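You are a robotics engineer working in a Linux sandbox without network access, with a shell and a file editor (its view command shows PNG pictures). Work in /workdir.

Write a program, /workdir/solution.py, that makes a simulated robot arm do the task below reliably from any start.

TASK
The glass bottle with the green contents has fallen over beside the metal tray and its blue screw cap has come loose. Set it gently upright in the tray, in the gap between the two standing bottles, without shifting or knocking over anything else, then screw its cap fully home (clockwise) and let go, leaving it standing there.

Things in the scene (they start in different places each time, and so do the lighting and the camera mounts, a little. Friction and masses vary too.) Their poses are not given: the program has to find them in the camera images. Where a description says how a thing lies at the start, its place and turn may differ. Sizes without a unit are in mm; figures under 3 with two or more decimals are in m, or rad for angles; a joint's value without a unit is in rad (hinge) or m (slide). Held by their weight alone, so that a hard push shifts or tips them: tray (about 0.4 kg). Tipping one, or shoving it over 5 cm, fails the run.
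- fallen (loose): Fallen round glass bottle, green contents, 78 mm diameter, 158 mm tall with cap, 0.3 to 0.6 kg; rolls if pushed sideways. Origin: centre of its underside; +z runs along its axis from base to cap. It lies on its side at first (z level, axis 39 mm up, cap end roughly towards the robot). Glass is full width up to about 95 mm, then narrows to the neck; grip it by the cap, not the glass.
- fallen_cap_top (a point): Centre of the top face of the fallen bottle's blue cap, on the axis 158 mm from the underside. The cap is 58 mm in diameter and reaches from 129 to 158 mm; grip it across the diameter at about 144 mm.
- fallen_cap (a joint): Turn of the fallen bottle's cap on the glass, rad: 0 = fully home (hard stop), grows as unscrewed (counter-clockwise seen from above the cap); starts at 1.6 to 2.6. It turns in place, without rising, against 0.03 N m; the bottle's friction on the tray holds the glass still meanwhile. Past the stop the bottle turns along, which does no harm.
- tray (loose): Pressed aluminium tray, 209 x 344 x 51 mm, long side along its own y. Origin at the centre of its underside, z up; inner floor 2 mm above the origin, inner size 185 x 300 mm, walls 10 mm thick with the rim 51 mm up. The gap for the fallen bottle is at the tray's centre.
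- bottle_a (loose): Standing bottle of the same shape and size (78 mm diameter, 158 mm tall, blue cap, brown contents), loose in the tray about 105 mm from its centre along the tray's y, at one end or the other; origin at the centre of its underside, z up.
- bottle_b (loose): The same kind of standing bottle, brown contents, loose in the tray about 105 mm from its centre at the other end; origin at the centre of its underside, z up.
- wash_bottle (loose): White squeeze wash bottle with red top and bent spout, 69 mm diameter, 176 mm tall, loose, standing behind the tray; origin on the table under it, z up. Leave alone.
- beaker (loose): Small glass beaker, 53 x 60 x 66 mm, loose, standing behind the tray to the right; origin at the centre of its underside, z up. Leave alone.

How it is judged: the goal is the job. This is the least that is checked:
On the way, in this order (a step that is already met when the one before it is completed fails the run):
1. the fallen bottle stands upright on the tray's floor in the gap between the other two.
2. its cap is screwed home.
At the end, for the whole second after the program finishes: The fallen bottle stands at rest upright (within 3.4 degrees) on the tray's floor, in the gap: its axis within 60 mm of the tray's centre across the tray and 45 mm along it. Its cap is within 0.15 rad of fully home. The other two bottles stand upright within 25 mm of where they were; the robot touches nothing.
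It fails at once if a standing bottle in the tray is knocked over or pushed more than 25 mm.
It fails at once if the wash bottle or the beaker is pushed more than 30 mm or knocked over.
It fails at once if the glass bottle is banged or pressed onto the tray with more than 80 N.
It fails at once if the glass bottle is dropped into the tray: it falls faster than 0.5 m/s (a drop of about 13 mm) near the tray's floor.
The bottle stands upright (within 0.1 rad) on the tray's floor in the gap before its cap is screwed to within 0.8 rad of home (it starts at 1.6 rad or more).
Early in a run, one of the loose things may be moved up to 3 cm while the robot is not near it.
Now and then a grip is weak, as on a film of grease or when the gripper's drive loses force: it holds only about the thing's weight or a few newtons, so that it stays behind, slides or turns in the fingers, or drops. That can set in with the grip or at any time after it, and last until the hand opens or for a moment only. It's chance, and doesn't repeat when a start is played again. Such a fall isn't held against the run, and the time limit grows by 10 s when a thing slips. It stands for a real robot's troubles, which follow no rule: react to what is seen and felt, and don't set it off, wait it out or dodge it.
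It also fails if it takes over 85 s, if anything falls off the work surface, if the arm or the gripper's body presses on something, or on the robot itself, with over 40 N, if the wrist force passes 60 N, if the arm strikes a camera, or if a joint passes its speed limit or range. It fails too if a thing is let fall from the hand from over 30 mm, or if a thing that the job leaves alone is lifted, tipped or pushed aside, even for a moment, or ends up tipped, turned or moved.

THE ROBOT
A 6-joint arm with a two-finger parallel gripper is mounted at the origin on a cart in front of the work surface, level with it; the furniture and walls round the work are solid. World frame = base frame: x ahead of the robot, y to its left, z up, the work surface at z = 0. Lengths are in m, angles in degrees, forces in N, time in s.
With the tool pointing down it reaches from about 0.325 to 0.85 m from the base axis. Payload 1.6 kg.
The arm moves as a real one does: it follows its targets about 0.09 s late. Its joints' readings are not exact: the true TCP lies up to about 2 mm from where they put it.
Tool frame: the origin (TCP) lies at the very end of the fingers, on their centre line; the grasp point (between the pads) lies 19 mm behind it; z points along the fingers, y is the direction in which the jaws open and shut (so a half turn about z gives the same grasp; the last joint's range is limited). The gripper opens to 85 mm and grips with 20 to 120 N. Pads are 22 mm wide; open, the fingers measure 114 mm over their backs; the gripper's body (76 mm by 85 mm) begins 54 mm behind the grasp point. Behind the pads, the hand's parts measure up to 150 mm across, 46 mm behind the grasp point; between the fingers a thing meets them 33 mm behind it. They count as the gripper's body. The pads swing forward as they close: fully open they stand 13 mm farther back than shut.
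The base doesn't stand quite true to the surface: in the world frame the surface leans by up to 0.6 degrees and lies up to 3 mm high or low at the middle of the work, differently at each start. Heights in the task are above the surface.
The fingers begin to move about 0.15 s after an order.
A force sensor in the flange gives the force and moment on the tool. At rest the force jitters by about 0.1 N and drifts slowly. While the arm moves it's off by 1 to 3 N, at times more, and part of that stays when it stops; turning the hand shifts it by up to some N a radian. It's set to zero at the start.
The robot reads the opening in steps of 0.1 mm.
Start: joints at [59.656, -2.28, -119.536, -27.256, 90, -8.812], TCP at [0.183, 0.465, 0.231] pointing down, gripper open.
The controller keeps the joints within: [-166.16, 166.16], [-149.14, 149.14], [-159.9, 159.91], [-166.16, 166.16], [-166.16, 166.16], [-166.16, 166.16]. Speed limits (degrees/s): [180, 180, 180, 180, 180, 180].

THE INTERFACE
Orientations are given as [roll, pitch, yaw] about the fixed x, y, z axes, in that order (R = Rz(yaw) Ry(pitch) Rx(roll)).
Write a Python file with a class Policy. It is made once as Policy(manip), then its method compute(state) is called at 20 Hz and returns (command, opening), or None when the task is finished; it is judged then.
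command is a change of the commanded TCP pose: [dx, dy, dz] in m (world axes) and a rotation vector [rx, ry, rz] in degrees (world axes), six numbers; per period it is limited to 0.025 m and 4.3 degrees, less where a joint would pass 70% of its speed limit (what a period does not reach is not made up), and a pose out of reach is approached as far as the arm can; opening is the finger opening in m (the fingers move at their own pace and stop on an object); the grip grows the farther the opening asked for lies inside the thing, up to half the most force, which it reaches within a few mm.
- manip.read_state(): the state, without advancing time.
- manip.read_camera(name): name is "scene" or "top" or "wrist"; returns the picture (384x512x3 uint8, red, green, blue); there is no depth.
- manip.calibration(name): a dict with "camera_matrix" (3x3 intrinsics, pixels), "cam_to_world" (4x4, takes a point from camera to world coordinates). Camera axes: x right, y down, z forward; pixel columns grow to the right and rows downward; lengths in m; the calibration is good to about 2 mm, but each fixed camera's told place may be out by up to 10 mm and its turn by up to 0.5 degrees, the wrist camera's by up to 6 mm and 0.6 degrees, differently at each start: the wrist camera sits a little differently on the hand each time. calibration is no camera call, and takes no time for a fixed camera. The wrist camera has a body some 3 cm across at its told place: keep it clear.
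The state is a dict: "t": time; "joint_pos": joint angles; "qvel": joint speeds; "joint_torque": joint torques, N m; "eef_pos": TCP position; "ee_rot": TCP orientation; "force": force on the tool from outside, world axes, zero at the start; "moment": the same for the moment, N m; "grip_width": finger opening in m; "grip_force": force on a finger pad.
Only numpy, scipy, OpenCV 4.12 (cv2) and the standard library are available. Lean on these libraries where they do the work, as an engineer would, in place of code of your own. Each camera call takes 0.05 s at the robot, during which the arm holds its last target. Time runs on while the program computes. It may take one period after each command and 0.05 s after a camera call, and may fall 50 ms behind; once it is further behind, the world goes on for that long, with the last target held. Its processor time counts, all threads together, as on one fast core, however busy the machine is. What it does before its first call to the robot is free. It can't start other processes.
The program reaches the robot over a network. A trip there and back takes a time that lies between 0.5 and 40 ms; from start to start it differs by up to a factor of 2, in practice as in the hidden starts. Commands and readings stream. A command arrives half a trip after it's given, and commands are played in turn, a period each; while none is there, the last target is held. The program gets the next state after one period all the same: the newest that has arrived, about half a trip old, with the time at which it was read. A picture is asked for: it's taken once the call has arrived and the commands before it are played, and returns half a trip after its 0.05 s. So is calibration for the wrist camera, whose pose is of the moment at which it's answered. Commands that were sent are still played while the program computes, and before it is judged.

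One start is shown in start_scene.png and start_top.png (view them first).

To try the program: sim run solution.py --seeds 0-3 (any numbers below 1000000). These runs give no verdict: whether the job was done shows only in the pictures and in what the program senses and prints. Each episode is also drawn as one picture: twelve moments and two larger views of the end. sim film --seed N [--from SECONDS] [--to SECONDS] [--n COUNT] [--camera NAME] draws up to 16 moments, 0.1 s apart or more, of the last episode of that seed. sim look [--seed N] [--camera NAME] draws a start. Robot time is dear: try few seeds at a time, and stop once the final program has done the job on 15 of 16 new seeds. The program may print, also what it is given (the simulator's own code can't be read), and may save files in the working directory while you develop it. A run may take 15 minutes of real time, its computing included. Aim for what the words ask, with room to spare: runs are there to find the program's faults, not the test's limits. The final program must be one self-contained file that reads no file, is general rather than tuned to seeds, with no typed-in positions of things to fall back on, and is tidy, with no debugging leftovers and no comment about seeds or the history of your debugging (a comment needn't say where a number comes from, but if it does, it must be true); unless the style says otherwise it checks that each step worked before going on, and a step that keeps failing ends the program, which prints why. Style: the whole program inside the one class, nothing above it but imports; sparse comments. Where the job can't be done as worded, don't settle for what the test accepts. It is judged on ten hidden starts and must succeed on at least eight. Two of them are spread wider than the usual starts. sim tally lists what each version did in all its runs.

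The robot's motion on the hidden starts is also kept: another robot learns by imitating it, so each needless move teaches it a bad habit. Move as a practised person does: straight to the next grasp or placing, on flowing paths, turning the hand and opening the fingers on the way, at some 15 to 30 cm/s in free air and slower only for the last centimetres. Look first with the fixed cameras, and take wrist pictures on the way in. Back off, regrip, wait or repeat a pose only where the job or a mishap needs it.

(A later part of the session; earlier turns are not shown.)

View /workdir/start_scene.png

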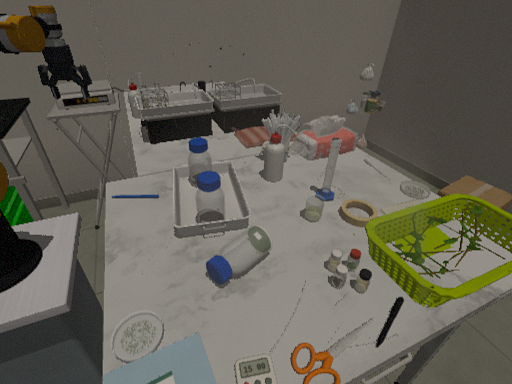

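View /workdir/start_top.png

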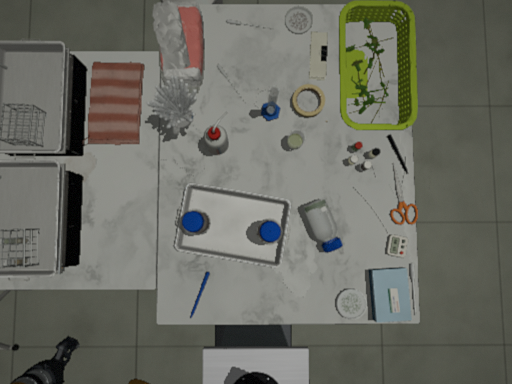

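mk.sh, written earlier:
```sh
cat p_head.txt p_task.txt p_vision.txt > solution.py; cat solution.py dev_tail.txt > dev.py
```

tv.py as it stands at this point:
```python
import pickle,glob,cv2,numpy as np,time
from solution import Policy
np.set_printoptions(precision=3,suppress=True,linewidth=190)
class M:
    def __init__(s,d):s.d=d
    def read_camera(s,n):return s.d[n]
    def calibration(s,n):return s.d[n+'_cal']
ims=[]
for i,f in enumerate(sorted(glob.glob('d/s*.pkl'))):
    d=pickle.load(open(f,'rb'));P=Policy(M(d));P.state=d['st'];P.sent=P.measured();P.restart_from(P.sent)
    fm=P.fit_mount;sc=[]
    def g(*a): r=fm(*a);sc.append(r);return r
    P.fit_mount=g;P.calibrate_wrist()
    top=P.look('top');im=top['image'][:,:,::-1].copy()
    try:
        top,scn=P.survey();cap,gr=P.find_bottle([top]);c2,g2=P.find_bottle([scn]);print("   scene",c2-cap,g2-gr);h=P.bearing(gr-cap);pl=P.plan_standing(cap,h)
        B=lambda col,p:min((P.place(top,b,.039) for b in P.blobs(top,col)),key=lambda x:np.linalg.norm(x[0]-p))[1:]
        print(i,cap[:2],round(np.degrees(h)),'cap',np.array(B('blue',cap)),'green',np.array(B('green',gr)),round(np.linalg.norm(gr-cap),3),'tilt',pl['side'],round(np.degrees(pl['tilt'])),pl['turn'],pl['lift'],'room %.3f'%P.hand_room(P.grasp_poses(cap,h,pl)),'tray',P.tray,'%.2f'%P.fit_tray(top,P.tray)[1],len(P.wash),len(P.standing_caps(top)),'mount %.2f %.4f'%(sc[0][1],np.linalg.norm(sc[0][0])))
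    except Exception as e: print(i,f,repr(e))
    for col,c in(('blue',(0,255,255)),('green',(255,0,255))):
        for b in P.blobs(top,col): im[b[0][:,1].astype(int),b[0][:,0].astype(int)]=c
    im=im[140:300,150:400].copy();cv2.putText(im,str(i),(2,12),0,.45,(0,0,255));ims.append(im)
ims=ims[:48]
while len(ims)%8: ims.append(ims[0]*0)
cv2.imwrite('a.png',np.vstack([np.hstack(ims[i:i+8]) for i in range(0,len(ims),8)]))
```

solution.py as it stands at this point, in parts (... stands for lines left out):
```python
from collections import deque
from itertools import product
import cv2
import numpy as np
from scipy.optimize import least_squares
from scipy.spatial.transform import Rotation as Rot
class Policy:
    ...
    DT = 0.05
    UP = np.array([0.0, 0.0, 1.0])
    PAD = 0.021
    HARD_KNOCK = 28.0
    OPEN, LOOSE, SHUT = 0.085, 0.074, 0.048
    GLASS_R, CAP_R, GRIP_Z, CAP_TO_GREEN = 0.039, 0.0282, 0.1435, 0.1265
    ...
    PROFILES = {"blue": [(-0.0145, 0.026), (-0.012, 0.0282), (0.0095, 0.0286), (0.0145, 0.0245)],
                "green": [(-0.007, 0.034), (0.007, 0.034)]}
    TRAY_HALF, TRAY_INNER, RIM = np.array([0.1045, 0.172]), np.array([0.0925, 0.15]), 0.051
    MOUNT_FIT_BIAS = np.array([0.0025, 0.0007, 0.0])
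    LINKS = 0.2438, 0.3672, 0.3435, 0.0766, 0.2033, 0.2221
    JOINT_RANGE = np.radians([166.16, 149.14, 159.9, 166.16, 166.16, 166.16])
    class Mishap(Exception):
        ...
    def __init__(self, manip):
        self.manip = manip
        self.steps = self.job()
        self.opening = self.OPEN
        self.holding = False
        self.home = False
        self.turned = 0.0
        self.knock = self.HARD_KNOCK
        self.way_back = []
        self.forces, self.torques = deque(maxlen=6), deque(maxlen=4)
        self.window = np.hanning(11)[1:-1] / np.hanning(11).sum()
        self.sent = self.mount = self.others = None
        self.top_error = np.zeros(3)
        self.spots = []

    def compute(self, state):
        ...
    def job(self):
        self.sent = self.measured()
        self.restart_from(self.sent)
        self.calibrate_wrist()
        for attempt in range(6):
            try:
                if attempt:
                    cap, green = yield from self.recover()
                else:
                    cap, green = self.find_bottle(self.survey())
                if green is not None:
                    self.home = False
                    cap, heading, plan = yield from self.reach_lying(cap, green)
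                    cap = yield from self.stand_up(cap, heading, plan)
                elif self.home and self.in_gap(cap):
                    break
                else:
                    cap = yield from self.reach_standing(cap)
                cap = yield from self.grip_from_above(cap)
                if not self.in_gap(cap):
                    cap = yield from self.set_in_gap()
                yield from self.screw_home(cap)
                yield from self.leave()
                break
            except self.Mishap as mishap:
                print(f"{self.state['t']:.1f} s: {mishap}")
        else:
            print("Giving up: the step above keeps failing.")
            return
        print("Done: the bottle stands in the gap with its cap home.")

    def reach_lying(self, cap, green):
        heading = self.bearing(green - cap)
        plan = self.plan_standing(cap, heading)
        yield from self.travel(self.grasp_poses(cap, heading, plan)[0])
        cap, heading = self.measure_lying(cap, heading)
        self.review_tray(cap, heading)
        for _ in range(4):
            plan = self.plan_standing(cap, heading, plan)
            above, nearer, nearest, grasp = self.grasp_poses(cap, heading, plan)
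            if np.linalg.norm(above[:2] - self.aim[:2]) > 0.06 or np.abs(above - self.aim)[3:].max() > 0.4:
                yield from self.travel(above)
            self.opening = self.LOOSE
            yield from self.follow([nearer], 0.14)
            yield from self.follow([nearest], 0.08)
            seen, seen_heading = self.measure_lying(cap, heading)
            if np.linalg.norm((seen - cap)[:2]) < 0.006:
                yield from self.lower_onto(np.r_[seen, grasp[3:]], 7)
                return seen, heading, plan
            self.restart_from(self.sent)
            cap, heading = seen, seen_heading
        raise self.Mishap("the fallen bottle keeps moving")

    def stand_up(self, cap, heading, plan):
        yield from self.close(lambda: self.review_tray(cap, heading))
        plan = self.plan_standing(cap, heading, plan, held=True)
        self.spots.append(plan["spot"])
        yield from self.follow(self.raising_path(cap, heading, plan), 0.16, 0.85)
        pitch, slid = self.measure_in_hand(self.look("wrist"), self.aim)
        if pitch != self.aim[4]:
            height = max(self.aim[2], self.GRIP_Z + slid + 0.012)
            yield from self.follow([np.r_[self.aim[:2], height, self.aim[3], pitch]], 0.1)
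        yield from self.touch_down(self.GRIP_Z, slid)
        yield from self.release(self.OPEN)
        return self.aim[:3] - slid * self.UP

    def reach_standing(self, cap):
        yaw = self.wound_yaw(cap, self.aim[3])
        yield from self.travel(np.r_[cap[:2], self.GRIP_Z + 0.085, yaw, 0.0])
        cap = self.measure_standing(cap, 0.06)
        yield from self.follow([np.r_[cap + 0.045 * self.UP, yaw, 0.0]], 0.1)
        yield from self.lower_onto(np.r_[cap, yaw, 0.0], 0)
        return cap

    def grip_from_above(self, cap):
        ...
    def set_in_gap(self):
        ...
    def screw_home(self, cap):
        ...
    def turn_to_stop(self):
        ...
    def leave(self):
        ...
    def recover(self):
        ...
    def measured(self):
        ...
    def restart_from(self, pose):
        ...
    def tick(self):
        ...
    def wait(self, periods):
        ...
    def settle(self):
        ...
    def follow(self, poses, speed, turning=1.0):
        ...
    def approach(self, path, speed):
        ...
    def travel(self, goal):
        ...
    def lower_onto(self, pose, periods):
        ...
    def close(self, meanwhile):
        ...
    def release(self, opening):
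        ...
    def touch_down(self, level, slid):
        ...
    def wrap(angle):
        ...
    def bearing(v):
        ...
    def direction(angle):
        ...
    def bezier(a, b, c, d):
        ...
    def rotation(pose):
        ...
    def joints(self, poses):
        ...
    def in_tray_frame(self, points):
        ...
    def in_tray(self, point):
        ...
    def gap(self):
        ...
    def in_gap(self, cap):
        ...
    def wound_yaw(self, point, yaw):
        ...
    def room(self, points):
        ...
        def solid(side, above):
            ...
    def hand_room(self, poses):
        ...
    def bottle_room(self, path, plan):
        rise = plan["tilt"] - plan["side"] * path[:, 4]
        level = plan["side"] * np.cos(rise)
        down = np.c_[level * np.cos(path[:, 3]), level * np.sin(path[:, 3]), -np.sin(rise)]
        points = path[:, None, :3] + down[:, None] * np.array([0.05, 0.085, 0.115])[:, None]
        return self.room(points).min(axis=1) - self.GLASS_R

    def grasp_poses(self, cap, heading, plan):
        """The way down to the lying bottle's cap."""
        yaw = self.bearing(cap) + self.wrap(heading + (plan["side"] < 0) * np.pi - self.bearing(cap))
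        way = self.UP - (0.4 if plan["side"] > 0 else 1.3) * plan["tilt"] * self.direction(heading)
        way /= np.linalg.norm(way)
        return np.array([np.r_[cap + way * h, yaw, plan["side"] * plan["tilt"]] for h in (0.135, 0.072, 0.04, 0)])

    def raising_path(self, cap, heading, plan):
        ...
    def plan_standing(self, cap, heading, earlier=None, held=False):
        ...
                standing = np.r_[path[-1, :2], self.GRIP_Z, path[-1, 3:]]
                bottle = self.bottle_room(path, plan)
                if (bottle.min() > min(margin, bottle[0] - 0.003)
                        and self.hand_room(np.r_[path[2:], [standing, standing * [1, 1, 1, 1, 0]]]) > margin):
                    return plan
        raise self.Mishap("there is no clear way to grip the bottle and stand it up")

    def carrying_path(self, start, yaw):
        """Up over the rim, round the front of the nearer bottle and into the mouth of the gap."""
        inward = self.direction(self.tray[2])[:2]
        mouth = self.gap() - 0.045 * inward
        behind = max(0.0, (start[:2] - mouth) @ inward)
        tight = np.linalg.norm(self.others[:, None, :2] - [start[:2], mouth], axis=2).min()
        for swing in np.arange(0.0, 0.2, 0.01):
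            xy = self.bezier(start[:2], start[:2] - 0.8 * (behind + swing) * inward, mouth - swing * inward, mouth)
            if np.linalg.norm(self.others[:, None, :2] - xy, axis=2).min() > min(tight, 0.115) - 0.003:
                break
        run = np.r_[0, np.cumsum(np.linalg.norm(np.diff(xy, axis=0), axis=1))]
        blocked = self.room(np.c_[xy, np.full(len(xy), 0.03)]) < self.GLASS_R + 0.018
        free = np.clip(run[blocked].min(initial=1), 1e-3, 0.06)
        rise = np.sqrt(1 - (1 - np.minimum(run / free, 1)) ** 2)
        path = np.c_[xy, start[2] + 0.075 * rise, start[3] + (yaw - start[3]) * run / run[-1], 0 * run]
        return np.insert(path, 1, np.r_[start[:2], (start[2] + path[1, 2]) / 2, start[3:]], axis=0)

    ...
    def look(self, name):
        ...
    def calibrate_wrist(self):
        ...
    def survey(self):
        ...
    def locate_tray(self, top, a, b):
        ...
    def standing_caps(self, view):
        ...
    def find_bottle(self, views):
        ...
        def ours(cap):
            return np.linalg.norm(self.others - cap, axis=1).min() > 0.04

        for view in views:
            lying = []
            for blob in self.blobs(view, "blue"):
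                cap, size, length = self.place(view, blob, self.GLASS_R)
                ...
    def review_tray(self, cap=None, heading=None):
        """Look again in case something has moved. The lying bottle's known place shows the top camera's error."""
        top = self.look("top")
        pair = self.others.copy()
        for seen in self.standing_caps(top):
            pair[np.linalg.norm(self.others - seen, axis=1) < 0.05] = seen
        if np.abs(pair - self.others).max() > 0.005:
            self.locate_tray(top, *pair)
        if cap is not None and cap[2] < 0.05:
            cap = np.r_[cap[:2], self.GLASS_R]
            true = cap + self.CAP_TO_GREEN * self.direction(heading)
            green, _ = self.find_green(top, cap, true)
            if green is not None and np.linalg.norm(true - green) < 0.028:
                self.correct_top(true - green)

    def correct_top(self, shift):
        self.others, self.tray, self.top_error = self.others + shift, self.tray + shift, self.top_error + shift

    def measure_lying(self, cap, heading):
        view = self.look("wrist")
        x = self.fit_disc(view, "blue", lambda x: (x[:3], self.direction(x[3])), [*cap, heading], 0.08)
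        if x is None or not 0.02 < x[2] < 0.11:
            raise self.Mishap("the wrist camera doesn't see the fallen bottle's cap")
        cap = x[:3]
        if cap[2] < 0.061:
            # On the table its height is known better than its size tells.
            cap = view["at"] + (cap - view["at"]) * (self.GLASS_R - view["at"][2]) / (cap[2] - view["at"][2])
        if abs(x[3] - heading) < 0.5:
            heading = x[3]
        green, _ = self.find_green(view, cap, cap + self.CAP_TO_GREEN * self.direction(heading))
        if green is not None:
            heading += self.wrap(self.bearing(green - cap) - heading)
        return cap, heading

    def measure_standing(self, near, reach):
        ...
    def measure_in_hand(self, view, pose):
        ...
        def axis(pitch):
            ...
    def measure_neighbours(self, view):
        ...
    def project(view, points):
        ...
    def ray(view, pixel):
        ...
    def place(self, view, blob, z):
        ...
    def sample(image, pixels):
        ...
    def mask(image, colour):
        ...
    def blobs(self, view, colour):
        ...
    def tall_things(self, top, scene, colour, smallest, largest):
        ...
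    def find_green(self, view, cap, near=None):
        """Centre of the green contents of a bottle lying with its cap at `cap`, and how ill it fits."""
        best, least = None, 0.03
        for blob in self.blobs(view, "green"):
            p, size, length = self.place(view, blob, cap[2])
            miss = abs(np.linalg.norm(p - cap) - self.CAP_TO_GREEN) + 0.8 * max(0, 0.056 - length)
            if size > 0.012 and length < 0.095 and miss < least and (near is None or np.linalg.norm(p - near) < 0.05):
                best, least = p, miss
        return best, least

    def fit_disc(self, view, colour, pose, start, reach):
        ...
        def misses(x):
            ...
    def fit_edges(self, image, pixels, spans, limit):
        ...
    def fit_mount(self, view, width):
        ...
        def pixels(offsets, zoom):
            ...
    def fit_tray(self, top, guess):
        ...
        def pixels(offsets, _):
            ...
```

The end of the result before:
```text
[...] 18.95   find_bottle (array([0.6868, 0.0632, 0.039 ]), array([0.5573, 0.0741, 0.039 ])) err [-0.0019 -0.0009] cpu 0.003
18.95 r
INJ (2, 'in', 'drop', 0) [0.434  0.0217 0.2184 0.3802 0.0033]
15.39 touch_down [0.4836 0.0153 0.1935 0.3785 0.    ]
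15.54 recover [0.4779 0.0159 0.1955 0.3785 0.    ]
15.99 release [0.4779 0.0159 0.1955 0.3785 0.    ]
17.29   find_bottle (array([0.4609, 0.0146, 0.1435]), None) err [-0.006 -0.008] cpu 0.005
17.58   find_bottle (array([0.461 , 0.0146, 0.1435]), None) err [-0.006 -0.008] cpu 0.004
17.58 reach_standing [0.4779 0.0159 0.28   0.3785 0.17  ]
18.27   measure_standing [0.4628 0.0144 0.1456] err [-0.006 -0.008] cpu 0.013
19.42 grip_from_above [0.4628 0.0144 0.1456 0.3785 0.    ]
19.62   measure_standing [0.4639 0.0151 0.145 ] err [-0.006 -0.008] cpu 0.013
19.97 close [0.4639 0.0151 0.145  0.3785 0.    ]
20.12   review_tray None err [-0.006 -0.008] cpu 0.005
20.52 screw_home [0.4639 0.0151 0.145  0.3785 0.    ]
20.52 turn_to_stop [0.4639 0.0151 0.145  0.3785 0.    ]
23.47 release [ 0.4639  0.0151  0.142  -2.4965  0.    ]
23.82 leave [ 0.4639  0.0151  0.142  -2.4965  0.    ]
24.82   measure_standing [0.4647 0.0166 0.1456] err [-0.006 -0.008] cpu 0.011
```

```bash
cd /workdir; python3 - <<'E'
s=open('solution.py').read()
def rep(a,b,new):
    global s
    i=s.index(a);j=s.index(b,i);s=s[:i]+new+s[j:]
def sub(a,b):
    global s
    assert a in s,a
    s=s.replace(a,b)
sub("        self.spots = []\n","        self.first_place = None\n        self.attempt = 0\n")
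sub("        for attempt in range(6):\n            try:\n                if attempt:","        for self.attempt in range(7):\n            try:\n                if self.attempt:")
sub('''                    cap = yield from self.stand_up(cap, heading, plan)
''','''                    yield from self.close(lambda: self.review_tray(cap, heading))
                    plan = self.plan_lying(cap, heading, plan, held=True)
                    if "spot" not in plan:
                        yield from self.lay_in_the_open(plan)
                        continue
                    cap = yield from self.stand_up(cap, heading, plan)
''')
sub('''        yield from self.close(lambda: self.review_tray(cap, heading))
        plan = self.plan_standing(cap, heading, plan, held=True)
        self.spots.append(plan["spot"])
''','')
sub('''            plan = self.plan_standing(cap, heading, plan)
''','''            plan = self.plan_lying(cap, heading, plan)
            if plan["room"] < -0.004:
                raise self.Mishap("there is no room for the fingers round the cap")
''')
sub("        plan = self.plan_standing(cap, heading)\n","        if self.first_place is None:\n            self.first_place = (cap + green) / 2, heading\n        plan = self.plan_lying(cap, heading)\n")
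sub('''    def reach_standing(self, cap):''','''    def lay_in_the_open(self, plan):
        """Lift a bottle that lies awkwardly over everything, back to where it first lay."""
        centre, first_heading = self.first_place
        flip, places = (plan["side"] < 0) * np.pi, []
        for turn, dx, dy in product(np.linspace(-1, 1, 9), (0, -0.03), (0, 0.03, -0.03)):
            along = self.direction(first_heading + turn)
            cap = centre + [dx, dy, 0] - along * self.CAP_TO_GREEN / 2
            yaw = self.bearing(cap) + self.wrap(first_heading + turn + flip - self.bearing(cap))
            pose = np.r_[cap, yaw, plan["side"] * plan["tilt"]]
            room = min(self.hand_room(pose[None]), self.bottle_room(pose[None], plan)[0])
            places.append((abs(turn) + 10 * np.hypot(dx, dy) + 100 * max(0, 0.025 - room), pose))
        goal = min(places, key=lambda place: place[0])[1]
        start, lift = self.aim.copy(), np.array([0, 0, 1.0, 0, 0])
        midway = np.r_[(start[:2] + goal[:2]) / 2, 0.255, 0.7 * start[3] + 0.3 * goal[3], goal[4]]
        yield from self.follow([start + lift * (0.255 - start[2]), midway, goal + 0.21 * lift, goal + 0.03 * lift], 0.16)
        yield from self.touch_down(self.GLASS_R, 0.0)
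        yield from self.release(self.OPEN)

    def reach_standing(self, cap):''')
rep("    def grasp_poses","    def carrying_path",'''    def slope(self, cap):
        """How steeply a lying bottle is propped up, judged by its cap's height."""
        return np.arcsin(np.clip((cap[2] - 0.055) / 0.085, 0, 0.7))

    def grasp_poses(self, cap, heading, plan):
        """The way down to the lying bottle's cap. On side 1 the wrist camera is towards the bottle's foot."""
        yaw = self.bearing(cap) + self.wrap(heading + (plan["side"] < 0) * np.pi - self.bearing(cap))
        lean = plan["tilt"] - self.slope(cap)
        way = self.UP - (0.4 if plan["side"] > 0 else 1.3) * lean * self.direction(heading)
        way /= np.linalg.norm(way)
        return np.array([np.r_[cap + way * h, yaw, plan["side"] * lean] for h in (0.135, 0.072, 0.04, 0)])

    def raising_path(self, cap, heading, plan):
        """From the grasp to upright over the spot, the bottle's foot just clear of the table."""
        grasp = self.grasp_poses(cap, heading, plan)[-1]
        u = np.linspace(0, 1, 16)
        rise, shift = u * np.pi / 2, u * u * (3 - 2 * u)
        return np.c_[cap[:2] + np.outer(shift, plan["spot"] - cap[:2]),
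                     self.GRIP_Z * np.sin(rise) + self.GLASS_R * np.cos(rise) + 0.012,
                     grasp[3] + plan["turn"] * shift, grasp[4] - plan["side"] * rise]

    def plan_lying(self, cap, heading, earlier=None, held=False):
        """How to grip the lying bottle and, if it can be stood up there, on which spot."""
        def grips(tilts):
            if held:
                return [(0.0, dict(side=earlier["side"], tilt=earlier["tilt"], room=1.0))]
            found = []
            for side, tilt in product((1, -1), tilts):
                grip = dict(side=side, tilt=tilt)
                grip["room"] = self.hand_room(self.grasp_poses(cap, heading, grip))
                cost = 0.3 * (side < 0) + 60 * max(0, 0.012 - grip["room"])
                if earlier is not None:
                    cost += 2 * abs(tilt - earlier["tilt"]) + (side != earlier["side"])
                found.append((cost, grip))
            return found

        along, across = self.direction(heading)[:2], self.direction(heading + np.pi / 2)[:2]
        spots = [cap[:2] + a * along + b * across for a in (0.035, 0.01) for b in (0, 0.02, -0.02, 0.04, -0.04)]
        spots = [s for s in spots if self.room(np.r_[s, 0.03]) > self.GLASS_R + 0.018]
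        plans = []
        if not (self.slope(cap) or self.in_tray(cap) or self.in_tray(cap[:2] + 0.11 * along)):
            options = product(grips(np.radians([34, 26, 20, 12, 0])), spots, (0, 0.4, -0.4, 0.9, -0.9))
            plans = [(cost - grip["tilt"] + 8 * np.linalg.norm(spot - cap[:2] - 0.035 * along) + 0.5 * abs(turn),
                      dict(grip, spot=spot, turn=turn)) for (cost, grip), spot, turn in options if grip["room"] > -0.004]
        plans.sort(key=lambda p: p[0])
        for margin in (0.012, 0.002):
            for _, plan in plans[:120]:
                path = self.raising_path(cap, heading, plan)
                standing = np.r_[path[-1, :2], self.GRIP_Z, path[-1, 3:]]
                bottle = self.bottle_room(path, plan)
                if (bottle.min() > min(margin, bottle[0] - 0.003)
                        and self.hand_room(np.r_[path[2:], [standing, standing * [1, 1, 1, 1, 0]]]) > margin):
                    return plan
        return min(grips([0.0, 0.2, 0.4, -0.2]), key=lambda g: g[0] + abs(g[1]["tilt"] - 0.1))[1]

''')
sub("if cap is not None and cap[2] < 0.05:\n            cap = np.r_[cap[:2], self.GLASS_R]\n","if cap is not None and not self.attempt:\n")
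sub('''        x = self.fit_disc(view, "blue", lambda x: (x[:3], self.direction(x[3])), [*cap, heading], 0.08)
''','''        x = self.fit_disc(view, "blue", pose, [*cap, heading], 0.08)
''')
sub('''    def measure_lying(self, cap, heading):
''','''    def measure_lying(self, cap, heading):
        def pose(x):
            return x[:3], np.cos(self.slope(x)) * self.direction(x[3]) - np.sin(self.slope(x)) * self.UP

''')
sub("not 0.02 < x[2] < 0.11","not 0.02 < x[2] < 0.125")
sub("p, size, length = self.place(view, blob, cap[2])","p, size, length = self.place(view, blob, self.GLASS_R)")
sub("(near is None or np.linalg.norm(p - near) < 0.05)","(near is None or np.hypot(*(p - near)[:2]) < 0.05)")
open('solution.py','w').write(s)
s=open('dev_tail.txt').read().replace('plan_standing','plan_lying').replace("('reach_lying',","('lay_in_the_open','reach_lying',").replace("'measure_ly',","'lay_in',")
open('dev_tail.txt','w').write(s)
s=open('tv.py').read().replace('plan_standing','plan_lying').replace("pl['lift'],","");open('tv.py','w').write(s)
s=open('inj_tail.txt').read()
s=s.replace("(.0002 if pl[2]=='light' else .0012)",".0014").replace("'light',.35","'light',.25").replace("'light2',.1","'light2',.15")
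s=s.replace("'650694':(1,.8,'drop',0),'514013':(1,1.4,'drop',0),'468559':(2,1.0,'drop',0)","'650694':(2,'rim','drop',0),'514013':(2,'rim0','drop',0),'468559':(1,.3,'light',9)")
s=s.replace("(-.135 if pl[1]=='rim' else -.05)","{'rim':-.135,'rim0':-.16,'in':-.05}[pl[1]]").replace("abs(x[1])<.09","abs(x[1])<(.15 if pl[1]=='rim0' else .09)")
open('inj_tail.txt','w').write(s)
E
sh mk.sh; python3 tv.py | grep -cE "tilt 1"; cat dev.py inj_tail.txt > inj.py; sim run inj.py --seeds 33,15,20,23,13,14,17 | tee o.txt
```

```text
48
seed 33: ran (52.06 s, 0.11 s of it while the program computed)
  peaks (forces smoothed over 0.04 s; joint_speed as a share of its limit): {'wrist_N': 19.0, 'joint_speed': 0.5}
  printed:
    14.4 s: the cap slipped out of the fingers
    Done: the bottle stands in the gap with its cap home.
    tag 823609
    8.39   measure_in_hand (np.float64(-0.9773843811168245), 0.0) err [-0.001  -0.0016] cpu 0.012
    14.02 INJ (2, 'rim', 'drop', 0) [0.4819 0.0181 0.2195 0.2461 0.0023]
    14.42 recover [0.5404 0.0883 0.2185 0.281  0.    ]
    19.92 lay_in_the_open [ 0.6816  0.065   0.039  -0.1041 -0.    ]
    27.47 recover [ 0.5274 -0.2775  0.0377 -2.9957  0.    ]
    38.12   measure_in_hand (np.float64(-0.9773843811168245), 0.0) err [-0.001  -0.0016] cpu 0.010
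    44.39   measure_in_hand (np.float64(0.0), 0.0) err [ 0.0001 -0.0027] cpu 0.008
seed 15: ran (52.42 s, 0.11 s of it while the program computed)
  peaks (forces smoothed over 0.04 s; joint_speed as a share of its limit): {'wrist_N': 21.53, 'joint_speed': 0.52}
  printed:
    15.2 s: the cap slipped out of the fingers
    Done: the bottle stands in the gap with its cap home.
    tag 650694
    8.96   measure_in_hand (np.float64(-1.117010721276371), np.float64(0.0)) err [-0.0037 -0.0069] cpu 0.006
    14.75 INJ (2, 'rim', 'drop', 0) [0.4649 0.034  0.2146 0.053  0.002 ]
    15.15 recover [0.5225 0.102  0.2137 0.2521 0.    ]
    20.81 lay_in_the_open [ 0.68    0.0667  0.0786 -0.2102  0.2834]
    27.66 recover [ 0.5068 -0.141   0.0349  2.2104  0.    ]
    38.52   measure_in_hand (np.float64(-1.117010721276371), np.float64(0.0)) err [-0.0037 -0.0069] cpu 0.009
    44.66   measure_in_hand (np.float64(0.0), np.float64(0.0)) err [-0.0023 -0.0055] cpu 0.012
seed 20: ran (33.3 s, 0.11 s of it while the program computed)
  peaks (forces smoothed over 0.04 s; joint_speed as a share of its limit): {'wrist_N': 8.38, 'joint_speed': 0.4}
  printed:
    14.0 s: the cap slipped out of the fingers
    17.6 s: there is no room for the fingers round the cap
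    20.4 s: there is no room for the fingers round the cap
    23.3 s: there is no room for the fingers round the cap
    26.1 s: there is no room for the fingers round the cap
    28.9 s: there is no room for the fingers round the cap
    31.8 s: there is no room for the fingers round the cap
    Giving up: the step above keeps failing.
    tag 514013
    8.60   measure_in_hand (np.float64(-0.9773843811168245), 0.0) err [-0.0019  0.0151] cpu 0.008
    13.60 INJ (2, 'rim0', 'drop', 0) [ 0.4823 -0.1253  0.2229  0.4402  0.0054]
    14.00 recover [ 0.5187 -0.0212  0.2204  0.4408  0.    ]
    17.60 recover [ 0.3122 -0.0733  0.174  -0.0185  0.    ]
    20.43 recover [ 0.306  -0.0694  0.174  -0.0175  0.    ]
    23.26 recover [ 0.3063 -0.0693  0.174  -0.0179  0.    ]
    26.09 recover [ 0.306  -0.0693  0.174  -0.018   0.    ]
    28.93 recover [ 0.3063 -0.0693  0.174  -0.0176  0.    ]
seed 23: ran (33.51 s, 0.05 s of it while the program computed)
  peaks (forces smoothed over 0.04 s; joint_speed as a share of its limit): {'wrist_N': 10.85, 'joint_speed': 0.44}
  printed:
    10.6 s: the surface wasn't felt under the bottle
    Done: the bottle stands in the gap with its cap home.
    tag 468559
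    6.82 INJ (1, 0.3, 'light', 9) [ 0.524  -0.2344  0.0449  0.438   0.5746]
    8.42   measure_in_hand (np.float64(-0.9773843811168245), 0.0) err [-0.0035  0.0076] cpu 0.004
    10.56 recover [ 0.5569 -0.2204  0.1263  0.4381 -0.9774]
    19.32   measure_in_hand (np.float64(-0.9773843811168245), np.float64(0.0)) err [-0.0035  0.0076] cpu 0.014
    25.01   measure_in_hand (np.float64(0.0), np.float64(0.0)) err [-0.0032  0.0042] cpu 0.008
seed 13: ran (21.81 s, 0.05 s of it while the program computed)
  peaks (forces smoothed over 0.04 s; joint_speed as a share of its limit): {'wrist_N': 15.86, 'joint_speed': 0.5}
  printed:
    Done: the bottle stands in the gap with its cap home.
    tag 486855
    6.93 INJ (1, 0.9, 'light', 0.25) [ 0.4697 -0.1933  0.0989  0.033   0.0806]
    8.08   measure_in_hand (np.float64(-0.9468907076851649), 0.0) err [-0.0102 -0.0062] cpu 0.013
    14.03   measure_in_hand (np.float64(0.0), 0.0) err [-0.0108 -0.0078] cpu 0.014
seed 14: ran (47.33 s, 0.07 s of it while the program computed)
  peaks (forces smoothed over 0.04 s; joint_speed as a share of its limit): {'wrist_N': 41.98, 'joint_speed': 0.5}
  printed:
    19.9 s: the cap's stop wasn't felt, gripping again
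    26.8 s: the cap's stop wasn't felt, gripping again
    33.3 s: the bottle isn't standing in the gap
    37.8 s: the hand ran into something
    37.9 s: the hand ran into something
    41.8 s: the hand ran into something
    42.0 s: the hand ran into something
    45.8 s: the hand ran into something
    46.0 s: the hand ran into something
    Giving up: the step above keeps failing.
    tag 613238
    8.13   measure_in_hand (np.float64(-1.117010721276371), np.float64(0.0)) err [-0.0029 -0.0082] cpu 0.010
    13.97   measure_in_hand (np.float64(0.0), np.float64(0.0)) err [-0.     -0.0106] cpu 0.012
    16.47 INJ (2, 'screw', 'light', 9) [0.5654 0.1137 0.1468 0.3521 0.0081]
    33.34 recover [ 0.5783  0.1431  0.2231 -0.6701  0.    ]
    37.77 recover [0.5827 0.1472 0.1667 0.4008 0.0259]
    37.92 recover [0.584  0.1477 0.1676 0.4005 0.0347]
    41.81 recover [0.5839 0.148  0.1668 0.4018 0.0261]
    41.96 recover [0.5852 0.1488 0.1678 0.402  0.035 ]
    45.84 recover [0.5851 0.1482 0.1668 0.4033 0.0276]
seed 17: ran (36.11 s, 0.05 s of it while the program computed)
  peaks (forces smoothed over 0.04 s; joint_speed as a share of its limit): {'wrist_N': 9.03, 'joint_speed': 0.51}
  printed:
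    13.6 s: the cap slipped out of the fingers
    20.2 s: there is no room for the fingers round the cap
    23.1 s: there is no room for the fingers round the cap
    26.0 s: there is no room for the fingers round the cap
    28.9 s: there is no room for the fingers round the cap
    31.7 s: there is no room for the fingers round the cap
    34.6 s: there is no room for the fingers round the cap
    Giving up: the step above keeps failing.
    tag 860176
    8.41   measure_in_hand (np.float64(-0.9773843811168245), 0.0) err [ 0.0068 -0.0086] cpu 0.010
    13.08 INJ (2, 0.9, 'light2', 0.15) [ 0.4853 -0.2297  0.2188  0.1183  0.0034]
    13.58 recover [ 0.4348 -0.1053  0.2169  0.1984  0.    ]
    20.22 recover [ 0.1982 -0.0356  0.174   0.275   0.    ]
    23.13 recover [ 0.2021 -0.0513  0.174   0.3947  0.    ]
    26.00 recover [ 0.202  -0.0512  0.174   0.3947  0.    ]
    28.88 recover [ 0.202  -0.0512  0.174   0.393   0.    ]
    31.74 recover [ 0.202  -0.0512  0.174   0.3941  0.    ]
seed 13 drawn, picture: /workdir/pics/film_89_13.png
seed 14 drawn, picture: /workdir/pics/film_89_14.png
seed 15 drawn, picture: /workdir/pics/film_89_15.png
seed 17 drawn, picture: /workdir/pics/film_89_17.png
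seed 20 drawn, picture: /workdir/pics/film_89_20.png
seed 23 drawn, picture: /workdir/pics/film_89_23.png
seed 33 drawn, picture: /workdir/pics/film_89_33.png
7 run
```

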